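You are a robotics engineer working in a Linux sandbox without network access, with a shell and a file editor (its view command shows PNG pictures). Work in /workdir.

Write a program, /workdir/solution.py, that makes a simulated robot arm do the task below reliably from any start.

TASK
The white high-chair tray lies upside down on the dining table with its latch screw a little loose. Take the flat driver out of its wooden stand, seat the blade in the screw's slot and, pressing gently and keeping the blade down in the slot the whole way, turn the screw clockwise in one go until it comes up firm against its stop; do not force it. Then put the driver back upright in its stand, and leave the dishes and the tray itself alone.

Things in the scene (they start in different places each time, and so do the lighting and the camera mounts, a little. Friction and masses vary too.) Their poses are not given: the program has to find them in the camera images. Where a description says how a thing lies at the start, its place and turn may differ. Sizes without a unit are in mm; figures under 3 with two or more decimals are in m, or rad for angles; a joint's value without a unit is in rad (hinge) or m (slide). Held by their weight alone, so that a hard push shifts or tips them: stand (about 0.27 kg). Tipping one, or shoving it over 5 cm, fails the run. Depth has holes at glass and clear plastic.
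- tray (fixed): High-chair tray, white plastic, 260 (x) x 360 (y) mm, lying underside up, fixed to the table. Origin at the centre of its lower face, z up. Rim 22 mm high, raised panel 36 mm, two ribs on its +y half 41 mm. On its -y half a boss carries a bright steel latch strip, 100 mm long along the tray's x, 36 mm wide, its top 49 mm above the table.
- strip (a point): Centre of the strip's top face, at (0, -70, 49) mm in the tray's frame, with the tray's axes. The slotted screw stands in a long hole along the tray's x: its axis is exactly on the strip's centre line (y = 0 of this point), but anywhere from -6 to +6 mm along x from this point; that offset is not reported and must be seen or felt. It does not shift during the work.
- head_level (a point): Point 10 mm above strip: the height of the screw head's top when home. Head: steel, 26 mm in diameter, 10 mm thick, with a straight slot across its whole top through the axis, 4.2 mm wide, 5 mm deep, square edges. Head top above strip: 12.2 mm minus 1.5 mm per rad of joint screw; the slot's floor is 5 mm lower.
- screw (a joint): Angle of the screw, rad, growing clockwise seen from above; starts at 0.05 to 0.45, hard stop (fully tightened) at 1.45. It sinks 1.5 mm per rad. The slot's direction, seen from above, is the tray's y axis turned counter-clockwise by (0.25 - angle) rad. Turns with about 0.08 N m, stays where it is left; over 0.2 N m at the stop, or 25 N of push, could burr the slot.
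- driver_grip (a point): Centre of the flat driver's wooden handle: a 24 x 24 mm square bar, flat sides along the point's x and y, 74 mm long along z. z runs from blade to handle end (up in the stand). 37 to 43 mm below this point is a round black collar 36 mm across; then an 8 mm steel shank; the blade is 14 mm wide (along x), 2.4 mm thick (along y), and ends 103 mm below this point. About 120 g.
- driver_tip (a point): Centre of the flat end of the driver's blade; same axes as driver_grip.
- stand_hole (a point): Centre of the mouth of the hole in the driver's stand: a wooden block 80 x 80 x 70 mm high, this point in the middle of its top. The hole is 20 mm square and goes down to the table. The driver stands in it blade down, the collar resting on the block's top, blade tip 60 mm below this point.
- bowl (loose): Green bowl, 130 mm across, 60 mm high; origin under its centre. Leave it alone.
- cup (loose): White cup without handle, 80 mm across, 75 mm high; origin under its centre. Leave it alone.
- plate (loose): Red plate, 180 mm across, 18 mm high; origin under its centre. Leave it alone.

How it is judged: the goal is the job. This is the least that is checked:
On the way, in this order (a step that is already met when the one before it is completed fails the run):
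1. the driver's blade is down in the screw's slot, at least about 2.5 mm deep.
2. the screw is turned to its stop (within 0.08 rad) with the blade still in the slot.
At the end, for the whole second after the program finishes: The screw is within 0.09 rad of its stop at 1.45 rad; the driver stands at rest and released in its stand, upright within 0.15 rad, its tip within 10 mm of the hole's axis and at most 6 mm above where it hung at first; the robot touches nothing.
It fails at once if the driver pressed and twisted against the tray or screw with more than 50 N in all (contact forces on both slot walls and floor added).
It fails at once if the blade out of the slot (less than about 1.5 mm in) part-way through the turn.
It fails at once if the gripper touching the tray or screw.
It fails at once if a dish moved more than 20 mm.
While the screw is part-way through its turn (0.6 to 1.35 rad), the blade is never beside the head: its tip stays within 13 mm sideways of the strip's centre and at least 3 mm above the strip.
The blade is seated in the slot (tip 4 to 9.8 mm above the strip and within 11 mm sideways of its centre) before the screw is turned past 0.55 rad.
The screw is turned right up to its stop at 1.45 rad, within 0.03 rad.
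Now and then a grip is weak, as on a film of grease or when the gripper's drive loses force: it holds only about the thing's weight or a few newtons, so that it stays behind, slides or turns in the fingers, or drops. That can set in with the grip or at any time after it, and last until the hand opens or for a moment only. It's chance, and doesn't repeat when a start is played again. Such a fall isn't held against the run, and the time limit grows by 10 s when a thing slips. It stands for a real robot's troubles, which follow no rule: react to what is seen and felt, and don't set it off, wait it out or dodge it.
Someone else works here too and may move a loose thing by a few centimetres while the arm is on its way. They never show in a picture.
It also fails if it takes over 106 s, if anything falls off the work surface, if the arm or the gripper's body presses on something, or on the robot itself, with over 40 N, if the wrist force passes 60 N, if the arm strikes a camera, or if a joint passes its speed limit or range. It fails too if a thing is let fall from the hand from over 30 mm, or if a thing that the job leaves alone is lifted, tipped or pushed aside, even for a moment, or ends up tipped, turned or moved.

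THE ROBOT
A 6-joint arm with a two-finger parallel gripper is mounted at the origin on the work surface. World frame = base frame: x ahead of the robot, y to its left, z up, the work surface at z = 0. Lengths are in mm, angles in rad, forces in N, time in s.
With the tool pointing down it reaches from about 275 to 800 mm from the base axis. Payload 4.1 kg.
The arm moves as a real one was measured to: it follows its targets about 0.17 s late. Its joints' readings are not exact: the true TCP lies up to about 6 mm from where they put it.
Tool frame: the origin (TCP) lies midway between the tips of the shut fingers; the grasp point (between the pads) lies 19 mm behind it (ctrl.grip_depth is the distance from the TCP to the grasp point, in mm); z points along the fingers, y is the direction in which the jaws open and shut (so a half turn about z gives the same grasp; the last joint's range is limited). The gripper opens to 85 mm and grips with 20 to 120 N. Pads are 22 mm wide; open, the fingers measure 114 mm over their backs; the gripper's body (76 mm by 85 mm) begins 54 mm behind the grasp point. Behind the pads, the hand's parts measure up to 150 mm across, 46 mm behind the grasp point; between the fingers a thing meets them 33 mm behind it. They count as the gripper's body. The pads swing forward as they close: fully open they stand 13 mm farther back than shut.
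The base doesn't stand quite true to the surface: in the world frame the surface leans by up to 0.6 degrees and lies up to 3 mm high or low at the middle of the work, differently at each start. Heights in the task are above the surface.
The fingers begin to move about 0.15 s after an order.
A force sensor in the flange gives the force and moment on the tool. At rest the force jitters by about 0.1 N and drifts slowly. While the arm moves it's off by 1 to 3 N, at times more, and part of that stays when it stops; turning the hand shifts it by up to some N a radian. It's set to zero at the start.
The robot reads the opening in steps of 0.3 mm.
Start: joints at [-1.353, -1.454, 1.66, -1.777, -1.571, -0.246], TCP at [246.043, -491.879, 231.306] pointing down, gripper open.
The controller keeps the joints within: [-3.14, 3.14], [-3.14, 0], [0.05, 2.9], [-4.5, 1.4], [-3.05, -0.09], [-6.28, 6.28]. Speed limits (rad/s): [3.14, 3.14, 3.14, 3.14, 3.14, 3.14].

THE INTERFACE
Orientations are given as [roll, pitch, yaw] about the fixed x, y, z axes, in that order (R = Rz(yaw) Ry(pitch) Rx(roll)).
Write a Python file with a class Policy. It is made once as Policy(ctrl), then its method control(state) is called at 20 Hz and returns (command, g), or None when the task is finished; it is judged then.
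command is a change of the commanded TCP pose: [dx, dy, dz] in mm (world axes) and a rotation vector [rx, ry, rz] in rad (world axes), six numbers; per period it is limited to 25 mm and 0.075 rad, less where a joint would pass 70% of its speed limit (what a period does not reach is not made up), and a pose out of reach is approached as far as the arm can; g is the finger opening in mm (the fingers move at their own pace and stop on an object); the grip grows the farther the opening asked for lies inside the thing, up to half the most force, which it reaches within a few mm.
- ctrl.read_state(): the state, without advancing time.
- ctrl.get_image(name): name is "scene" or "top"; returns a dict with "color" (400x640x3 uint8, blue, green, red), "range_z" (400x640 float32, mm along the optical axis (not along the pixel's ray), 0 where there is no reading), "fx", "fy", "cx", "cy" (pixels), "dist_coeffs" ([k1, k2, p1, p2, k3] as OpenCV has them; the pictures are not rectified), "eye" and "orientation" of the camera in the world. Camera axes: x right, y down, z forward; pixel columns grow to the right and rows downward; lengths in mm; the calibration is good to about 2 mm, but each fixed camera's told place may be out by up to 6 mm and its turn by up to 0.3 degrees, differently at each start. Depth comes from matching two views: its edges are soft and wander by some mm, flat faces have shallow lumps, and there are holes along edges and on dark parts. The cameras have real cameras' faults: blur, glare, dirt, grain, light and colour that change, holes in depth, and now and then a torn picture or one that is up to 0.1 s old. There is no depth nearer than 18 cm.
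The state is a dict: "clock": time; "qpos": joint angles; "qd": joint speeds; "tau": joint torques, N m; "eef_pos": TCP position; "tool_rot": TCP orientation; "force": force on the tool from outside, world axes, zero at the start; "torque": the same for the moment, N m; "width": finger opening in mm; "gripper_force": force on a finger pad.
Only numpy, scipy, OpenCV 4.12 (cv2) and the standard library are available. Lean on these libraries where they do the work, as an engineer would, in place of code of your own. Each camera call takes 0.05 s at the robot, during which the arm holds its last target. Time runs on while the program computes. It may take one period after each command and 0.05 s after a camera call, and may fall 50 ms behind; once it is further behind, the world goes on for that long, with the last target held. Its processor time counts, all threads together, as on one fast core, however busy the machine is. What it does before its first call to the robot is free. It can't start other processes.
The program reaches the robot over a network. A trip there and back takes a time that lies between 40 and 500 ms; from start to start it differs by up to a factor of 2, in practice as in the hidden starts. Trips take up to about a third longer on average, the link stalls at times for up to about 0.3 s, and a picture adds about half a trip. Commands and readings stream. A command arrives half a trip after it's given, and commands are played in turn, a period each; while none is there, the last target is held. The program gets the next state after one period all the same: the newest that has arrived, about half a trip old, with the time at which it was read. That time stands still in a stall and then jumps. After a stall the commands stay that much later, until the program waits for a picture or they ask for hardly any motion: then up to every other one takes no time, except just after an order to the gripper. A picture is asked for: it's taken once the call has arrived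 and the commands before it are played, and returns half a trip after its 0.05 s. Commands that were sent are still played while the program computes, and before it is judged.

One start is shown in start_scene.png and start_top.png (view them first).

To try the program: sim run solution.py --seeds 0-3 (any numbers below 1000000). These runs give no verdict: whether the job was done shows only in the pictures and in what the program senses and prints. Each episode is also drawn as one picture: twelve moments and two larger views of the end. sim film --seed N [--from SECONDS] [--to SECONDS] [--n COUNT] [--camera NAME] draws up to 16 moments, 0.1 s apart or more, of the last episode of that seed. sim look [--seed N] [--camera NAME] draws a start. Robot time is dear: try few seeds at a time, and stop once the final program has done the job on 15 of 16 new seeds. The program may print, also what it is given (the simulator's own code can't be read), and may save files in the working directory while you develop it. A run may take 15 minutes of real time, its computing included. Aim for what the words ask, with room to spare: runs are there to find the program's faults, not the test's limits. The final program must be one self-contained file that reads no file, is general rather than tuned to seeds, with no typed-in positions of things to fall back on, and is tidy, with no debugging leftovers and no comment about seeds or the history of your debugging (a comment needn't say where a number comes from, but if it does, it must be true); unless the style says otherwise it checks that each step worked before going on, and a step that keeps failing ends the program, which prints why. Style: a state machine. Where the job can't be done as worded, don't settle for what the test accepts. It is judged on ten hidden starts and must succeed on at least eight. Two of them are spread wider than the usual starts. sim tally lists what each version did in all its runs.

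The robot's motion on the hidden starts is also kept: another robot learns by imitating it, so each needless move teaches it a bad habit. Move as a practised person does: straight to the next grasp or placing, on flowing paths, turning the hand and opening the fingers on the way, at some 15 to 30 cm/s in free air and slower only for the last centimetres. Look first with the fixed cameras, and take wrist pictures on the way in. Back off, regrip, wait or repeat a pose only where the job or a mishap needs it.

View /workdir/start_scene.png

View /workdir/start_top.png

```bash
cd /workdir; ls -la; sim --help; sim run --help; sim film --help; sim look --help; nproc; python3 -V; python3 -c "import matplotlib; print('mpl')"
```

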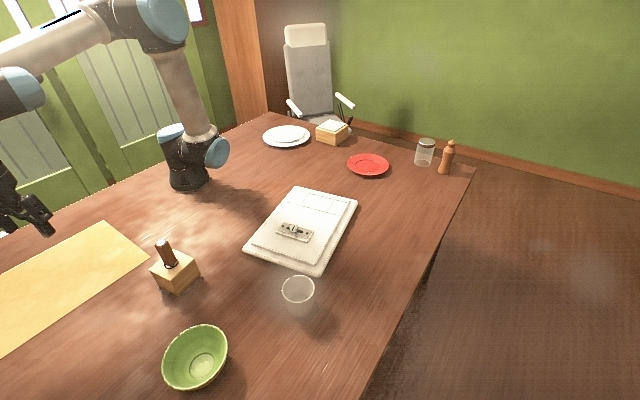

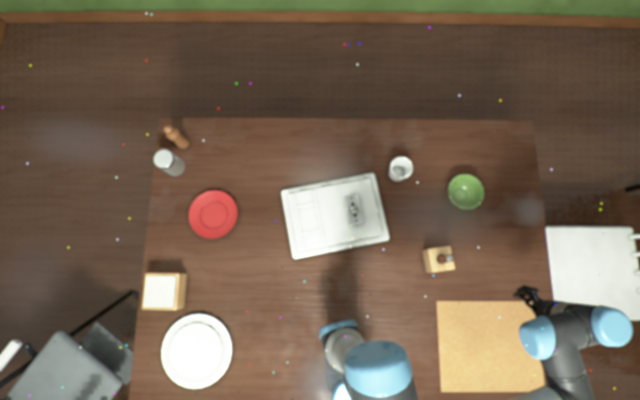

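```text
total 656
drwxr-xr-x  3 agent agent   4096 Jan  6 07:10 .
drwxr-xr-x 23 root  root    4096 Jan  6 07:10 ..
drwxr-xr-x  2 agent agent   4096 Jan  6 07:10 pics
-rw-r--r--  1 agent agent 382594 Jan  1  1970 start_scene.png
-rw-r--r--  1 agent agent 273563 Jan  1  1970 start_top.png
usage: sim [-h] {run,look,film,tally} ...

positional arguments:
  {run,look,film,tally}

options:
  -h, --help            show this help message and exit
usage: sim run [-h] [--seeds SEEDS] [--film] program

positional arguments:
  program

options:
  -h, --help     show this help message and exit
  --seeds SEEDS
  --film
usage: sim film [-h] [--seed SEED] [--from START] [--to STOP] [--n N]
                [--camera CAMERA]

options:
  -h, --help       show this help message and exit
  --seed SEED
  --from START
  --to STOP
  --n N
  --camera CAMERA
usage: sim look [-h] [--seed SEED] [--camera CAMERA]

options:
  -h, --help       show this help message and exit
  --seed SEED
  --camera CAMERA
4
Python 3.13.15
Traceback (most recent call last):
  File "<string>", line 1, in <module>
    import matplotlib; print('mpl')
    ^^^^^^^^^^^^^^^^^
ModuleNotFoundError: No module named 'matplotlib'
```

```bash
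cd /workdir; mkdir -p data; cat > grab.py <<'E'
import numpy as np, pickle, time, os
class Policy:
    def __init__(s, ctrl):
        s.c=ctrl; s.n=0
    def control(s, st):
        if s.n==0:
            out={'st':st,'im':[]}
            for k in range(3):
                for n in ('scene','top'):
                    out['im'].append((n,s.c.get_image(n),s.c.read_state()['clock']))
            i=len([f for f in os.listdir('/workdir/data') if f.startswith('g')])
            pickle.dump(out,open(f'/workdir/data/g{i}.pkl','wb'))
            print(i,st,[x[2] for x in out['im']], s.c.grip_depth, [a for a in dir(s.c) if a[0]!='_'])
            for n,im,_ in out['im'][:2]: print(n,{k:v for k,v in im.items() if k not in('color','range_z')})
        s.n+=1
        return None
E
time sim run grab.py --seeds 0-7; ls pics data
```

```text
seed 0: ran (3.24 s)
  peaks (forces smoothed over 0.04 s; joint_speed as a share of its limit): {'wrist_N': 0.03, 'joint_speed': 0.0}
  printed:
    1 {'clock': 0.0, 'qpos': array([-1.353096, -1.4535  ,  1.660008, -1.777296, -1.5708  , -0.246108]), 'qd': array([ 0.00047983, -0.00044391, -0.00118638,  0.00045091, -0.00089719,
           -0.00025255]), 'tau': array([-9.49512682e-02, -2.78660551e+01, -2.26633002e+01, -2.53660399e+00,
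           -4.85884472e-03,  8.71282012e-03]), 'eef_pos': array([ 246.04367594, -491.87369815,  231.30185795]), 'tool_rot': array([ 3.14159112e+00,  8.97079868e-06, -1.10698800e+00]), 'force': array([0., 0., 0.]), 'torque': array([-7.12216829e-05, -1.00211183e-03,  6.06187869e-04]), 'gripper_force': 0.0, 'width': 85.488} [0.225, 0.5833, 0.875, 1.2083, 1.5167, 1.8417] 18.700000000000003 ['MotionError', 'get_image', 'grip_depth', 'read_state']
    scene {'fx': 290.55555555555554, 'fy': 290.55555555555554, 'cx': 319.77777777777777, 'cy': 199.77777777777777, 'dist_coeffs': array([0., 0., 0., 0., 0.]), 'eye': array([ 996.75287983, -487.61873692,  685.44015566]), 'orientation': array([-2.26751661, -0.00404121,  0.60807398])}
    top {'fx': 334.0, 'fy': 334.0, 'cx': 324.92857142857144, 'cy': 200.92857142857142, 'dist_coeffs': array([-0.0207,  0.    ,  0.    ,  0.    ,  0.    ]), 'eye': array([ 360.15129574,   81.62417509, 1220.30504511]), 'orientation': array([-2.92881242,  0.00778628, -1.59588656])}
seed 1: ran (3.1 s)
  peaks (forces smoothed over 0.04 s; joint_speed as a share of its limit): {'wrist_N': 0.03, 'joint_speed': 0.0}
  printed:
    2 {'clock': 0.0, 'qpos': array([-1.353096, -1.4535  ,  1.659996, -1.777296, -1.5708  , -0.246096]), 'qd': array([-0.00031233,  0.00034172, -0.00061792, -0.00072434,  0.00072609,
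            0.0007852 ]), 'tau': array([ 2.37971165e-01, -2.80570228e+01, -2.26263946e+01, -2.52598882e+00,
            3.43503058e-02,  2.03248495e-02]), 'eef_pos': array([ 246.04459286, -491.87784325,  231.307662  ]), 'tool_rot': array([ 3.14158820e+00, -2.66767054e-06, -1.10700000e+00]), 'force': array([0., 0., 0.]), 'torque': array([0.01161505, 0.00774292, 0.00437668]), 'gripper_force': 0.0, 'width': 85.488} [0.2083, 0.525, 0.8083, 1.1167, 1.4083, 1.725] 18.700000000000003 ['MotionError', 'get_image', 'grip_depth', 'read_state']
    scene {'fx': 290.55555555555554, 'fy': 290.55555555555554, 'cx': 319.77777777777777, 'cy': 199.77777777777777, 'dist_coeffs': array([0., 0., 0., 0., 0.]), 'eye': array([1004.76944797, -504.85524179,  644.53608067]), 'orientation': array([-2.22146873e+00, -3.39262669e-04,  5.93068227e-01])}
    top {'fx': 334.0, 'fy': 334.0, 'cx': 324.92857142857144, 'cy': 200.92857142857142, 'dist_coeffs': array([-0.0207,  0.    ,  0.    ,  0.    ,  0.    ]), 'eye': array([ 352.70369566,   99.66860582, 1240.64061023]), 'orientation': array([-2.92912098,  0.00876655, -1.61046766])}
seed 2: ran (3.43 s)
  peaks (forces smoothed over 0.04 s; joint_speed as a share of its limit): {'wrist_N': 0.01, 'joint_speed': 0.0}
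  printed:
    3 {'clock': 0.0, 'qpos': array([-1.353096, -1.4535  ,  1.659996, -1.777296, -1.5708  , -0.246096]), 'qd': array([-0.00017025, -0.00041192,  0.00078461,  0.00072717,  0.00053723,
           -0.00047035]), 'tau': array([-1.71456329e-01, -2.78781299e+01, -2.26690867e+01, -2.53844773e+00,
           -6.63627484e-03, -1.56742442e-02]), 'eef_pos': array([ 246.04459286, -491.87784325,  231.307662  ]), 'tool_rot': array([ 3.14158820e+00, -2.66767054e-06, -1.10700000e+00]), 'force': array([0., 0., 0.]), 'torque': array([-0.0001783 ,  0.00168741,  0.00127247]), 'gripper_force': 0.0, 'width': 85.488} [0.2417, 0.5667, 0.95, 1.2917, 1.6667, 2.025] 18.700000000000003 ['MotionError', 'get_image', 'grip_depth', 'read_state']
    scene {'fx': 290.55555555555554, 'fy': 290.55555555555554, 'cx': 319.77777777777777, 'cy': 199.77777777777777, 'dist_coeffs': array([0., 0., 0., 0., 0.]), 'eye': array([1014.758039  , -482.28528016,  667.98054521]), 'orientation': array([-2.26794465,  0.01363978,  0.61452169])}
    top {'fx': 334.0, 'fy': 334.0, 'cx': 324.92857142857144, 'cy': 200.92857142857142, 'dist_coeffs': array([-0.0207,  0.    ,  0.    ,  0.    ,  0.    ]), 'eye': array([ 351.6763085 ,  107.31655955, 1243.10032754]), 'orientation': array([-2.92273804,  0.00460435, -1.67289504])}
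seed 3: ran (2.98 s)
  peaks (forces smoothed over 0.04 s; joint_speed as a share of its limit): {'wrist_N': 0.02, 'joint_speed': 0.0}
  printed:
    0 {'clock': 0.0, 'qpos': array([-1.353096, -1.4535  ,  1.659996, -1.777296, -1.5708  , -0.246096]), 'qd': array([-2.68593219e-04,  5.66422064e-04, -1.13457053e-04,  7.41961366e-04,
            9.42426165e-05, -4.40463936e-04]), 'tau': array([-2.96229182e-01, -2.81320057e+01, -2.26384708e+01, -2.50432925e+00,
           -7.82773113e-03, -3.13488363e-03]), 'eef_pos': array([ 246.04459286, -491.87784325,  231.307662  ]), 'tool_rot': array([ 3.14158820e+00, -2.66767054e-06, -1.10700000e+00]), 'force': array([0., 0., 0.]), 'torque': array([-0.00914388,  0.00143218,  0.00697061]), 'gripper_force': 0.0, 'width': 85.488} [0.2, 0.4833, 0.75, 1.0167, 1.3, 1.6] 18.700000000000003 ['MotionError', 'get_image', 'grip_depth', 'read_state']
    scene {'fx': 290.55555555555554, 'fy': 290.55555555555554, 'cx': 319.77777777777777, 'cy': 199.77777777777777, 'dist_coeffs': array([0., 0., 0., 0., 0.]), 'eye': array([1008.4847527 , -495.01502758,  673.19161307]), 'orientation': array([-2.27127475, -0.00531296,  0.61555405])}
    top {'fx': 334.0, 'fy': 334.0, 'cx': 324.92857142857144, 'cy': 200.92857142857142, 'dist_coeffs': array([-0.0207,  0.    ,  0.    ,  0.    ,  0.    ]), 'eye': array([ 354.56105203,   95.56922407, 1240.24031111]), 'orientation': array([-2.9451636 ,  0.00852479, -1.54769248])}
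seed 4: ran (3.02 s)
  peaks (forces smoothed over 0.04 s; joint_speed as a share of its limit): {'wrist_N': 0.03, 'joint_speed': 0.0}
  printed:
    4 {'clock': 0.0, 'qpos': array([-1.353096, -1.4535  ,  1.659996, -1.777296, -1.5708  , -0.246096]), 'qd': array([-3.01816661e-04,  7.98975334e-05, -2.36783562e-04, -6.31574406e-04,
           -3.87868710e-04,  2.15320788e-04]), 'tau': array([ 1.98811565e-01, -2.81598684e+01, -2.26335044e+01, -2.51863714e+00,
           -1.07023478e-02, -1.19274956e-02]), 'eef_pos': array([ 246.04459286, -491.87784325,  231.307662  ]), 'tool_rot': array([ 3.14158820e+00, -2.66767054e-06, -1.10700000e+00]), 'force': array([0., 0., 0.]), 'torque': array([ 0.00162205, -0.00303378,  0.0141966 ]), 'gripper_force': 0.0, 'width': 85.488} [0.2, 0.4833, 0.7667, 1.05, 1.3333, 1.6417] 18.700000000000003 ['MotionError', 'get_image', 'grip_depth', 'read_state']
    scene {'fx': 290.55555555555554, 'fy': 290.55555555555554, 'cx': 319.77777777777777, 'cy': 199.77777777777777, 'dist_coeffs': array([0., 0., 0., 0., 0.]), 'eye': array([1016.69567771, -466.80598216,  674.28031093]), 'orientation': array([-2.24058472,  0.0159048 ,  0.63102705])}
    top {'fx': 334.0, 'fy': 334.0, 'cx': 324.92857142857144, 'cy': 200.92857142857142, 'dist_coeffs': array([-0.0207,  0.    ,  0.    ,  0.    ,  0.    ]), 'eye': array([ 350.80498012,   88.08200238, 1246.56934577]), 'orientation': array([-2.92551722, -0.00510806, -1.4850578 ])}
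seed 5: ran (3.74 s)
  peaks (forces smoothed over 0.04 s; joint_speed as a share of its limit): {'wrist_N': 0.03, 'joint_speed': 0.0}
  printed:
    5 {'clock': 0.0, 'qpos': array([-1.353096, -1.4535  ,  1.659996, -1.777308, -1.5708  , -0.246108]), 'qd': array([-6.09668440e-05,  8.59359650e-04, -5.39287411e-05, -9.50391360e-04,
            5.79415942e-04, -8.32436452e-05]), 'tau': array([-1.62626565e-01, -2.78553096e+01, -2.27082276e+01, -2.52300336e+00,
           -2.92126619e-02,  1.01294349e-02]), 'eef_pos': array([ 246.04530146, -491.8810466 ,  231.30886203]), 'tool_rot': array([ 3.14158527e+00, -1.43060328e-05, -1.10698800e+00]), 'force': array([0., 0., 0.]), 'torque': array([-0.01366268, -0.00480531, -0.00116562]), 'gripper_force': 0.0, 'width': 85.488} [0.25, 0.65, 1.0583, 1.45, 1.875, 2.3333] 18.700000000000003 ['MotionError', 'get_image', 'grip_depth', 'read_state']
    scene {'fx': 290.55555555555554, 'fy': 290.55555555555554, 'cx': 319.77777777777777, 'cy': 199.77777777777777, 'dist_coeffs': array([0., 0., 0., 0., 0.]), 'eye': array([1003.08469863, -501.7461134 ,  665.88263856]), 'orientation': array([-2.24567459, -0.01989302,  0.59989311])}
    top {'fx': 334.0, 'fy': 334.0, 'cx': 324.92857142857144, 'cy': 200.92857142857142, 'dist_coeffs': array([-0.0207,  0.    ,  0.    ,  0.    ,  0.    ]), 'eye': array([ 352.61512992,  100.26829863, 1229.02514983]), 'orientation': array([-2.93261137,  0.0114468 , -1.67623393])}
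seed 6: ran (4.03 s)
  peaks (forces smoothed over 0.04 s; joint_speed as a share of its limit): {'wrist_N': 0.02, 'joint_speed': 0.0}
  printed:
    7 {'clock': 0.0, 'qpos': array([-1.353096, -1.4535  ,  1.659996, -1.777296, -1.5708  , -0.246096]), 'qd': array([-5.62909506e-04,  6.00961188e-04,  2.52759276e-04, -5.47093146e-04,
           -5.94223546e-05,  2.07647335e-04]), 'tau': array([ 1.45978395e-01, -2.80186747e+01, -2.26524373e+01, -2.50421879e+00,
            3.03698493e-02,  9.82110907e-03]), 'eef_pos': array([ 246.04459286, -491.87784325,  231.307662  ]), 'tool_rot': array([ 3.14158820e+00, -2.66767054e-06, -1.10700000e+00]), 'force': array([0., 0., 0.]), 'torque': array([ 0.00168989, -0.00914328,  0.00630463]), 'gripper_force': 0.0, 'width': 85.488} [0.2917, 0.7083, 1.3, 1.7167, 2.1583, 2.6] 18.700000000000003 ['MotionError', 'get_image', 'grip_depth', 'read_state']
    scene {'fx': 290.55555555555554, 'fy': 290.55555555555554, 'cx': 319.77777777777777, 'cy': 199.77777777777777, 'dist_coeffs': array([0., 0., 0., 0., 0.]), 'eye': array([1003.12939227, -490.77349489,  677.12281376]), 'orientation': array([-2.24912366e+00,  1.09093035e-03,  5.99517534e-01])}
    top {'fx': 334.0, 'fy': 334.0, 'cx': 324.92857142857144, 'cy': 200.92857142857142, 'dist_coeffs': array([-0.0207,  0.    ,  0.    ,  0.    ,  0.    ]), 'eye': array([ 388.35133575,   82.68728365, 1236.07439383]), 'orientation': array([-2.95154590e+00, -1.95025144e-03, -1.55821223e+00])}
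seed 7: ran (3.43 s)
  peaks (forces smoothed over 0.04 s; joint_speed as a share of its limit): {'wrist_N': 0.02, 'joint_speed': 0.0}
  printed:
    6 {'clock': 0.0, 'qpos': array([-1.353096, -1.4535  ,  1.659996, -1.777308, -1.5708  , -0.246108]), 'qd': array([-1.17312418e-04,  3.85041295e-05,  1.49392302e-04, -1.80836625e-04,
            1.01913891e-03, -5.75162415e-04]), 'tau': array([ -0.27130486, -27.85208934, -22.69149668,  -2.48930137,
            -0.02809735,  -0.03028051]), 'eef_pos': array([ 246.04530146, -491.8810466 ,  231.30886203]), 'tool_rot': array([ 3.14158527e+00, -1.43060328e-05, -1.10698800e+00]), 'force': array([0., 0., 0.]), 'torque': array([ 0.01077467, -0.00375559, -0.00994829]), 'gripper_force': 0.0, 'width': 85.488} [0.2333, 0.5667, 0.9083, 1.25, 1.6583, 2.025] 18.700000000000003 ['MotionError', 'get_image', 'grip_depth', 'read_state']
    scene {'fx': 290.55555555555554, 'fy': 290.55555555555554, 'cx': 319.77777777777777, 'cy': 199.77777777777777, 'dist_coeffs': array([0., 0., 0., 0., 0.]), 'eye': array([ 987.8452242 , -506.22763406,  645.41532254]), 'orientation': array([-2.24096468,  0.01572892,  0.5674046 ])}
    top {'fx': 334.0, 'fy': 334.0, 'cx': 324.92857142857144, 'cy': 200.92857142857142, 'dist_coeffs': array([-0.0207,  0.    ,  0.    ,  0.    ,  0.    ]), 'eye': array([ 333.50215812,   79.63181519, 1222.82366456]), 'orientation': array([-2.90984324e+00,  3.73626447e-04, -1.46419626e+00])}
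8 run
data:
g0.pkl
g1.pkl
g2.pkl
g3.pkl
g4.pkl
g5.pkl
g6.pkl
g7.pkl

pics:

real	0m12.877s
user	0m0.026s
sys	0m0.004s
```

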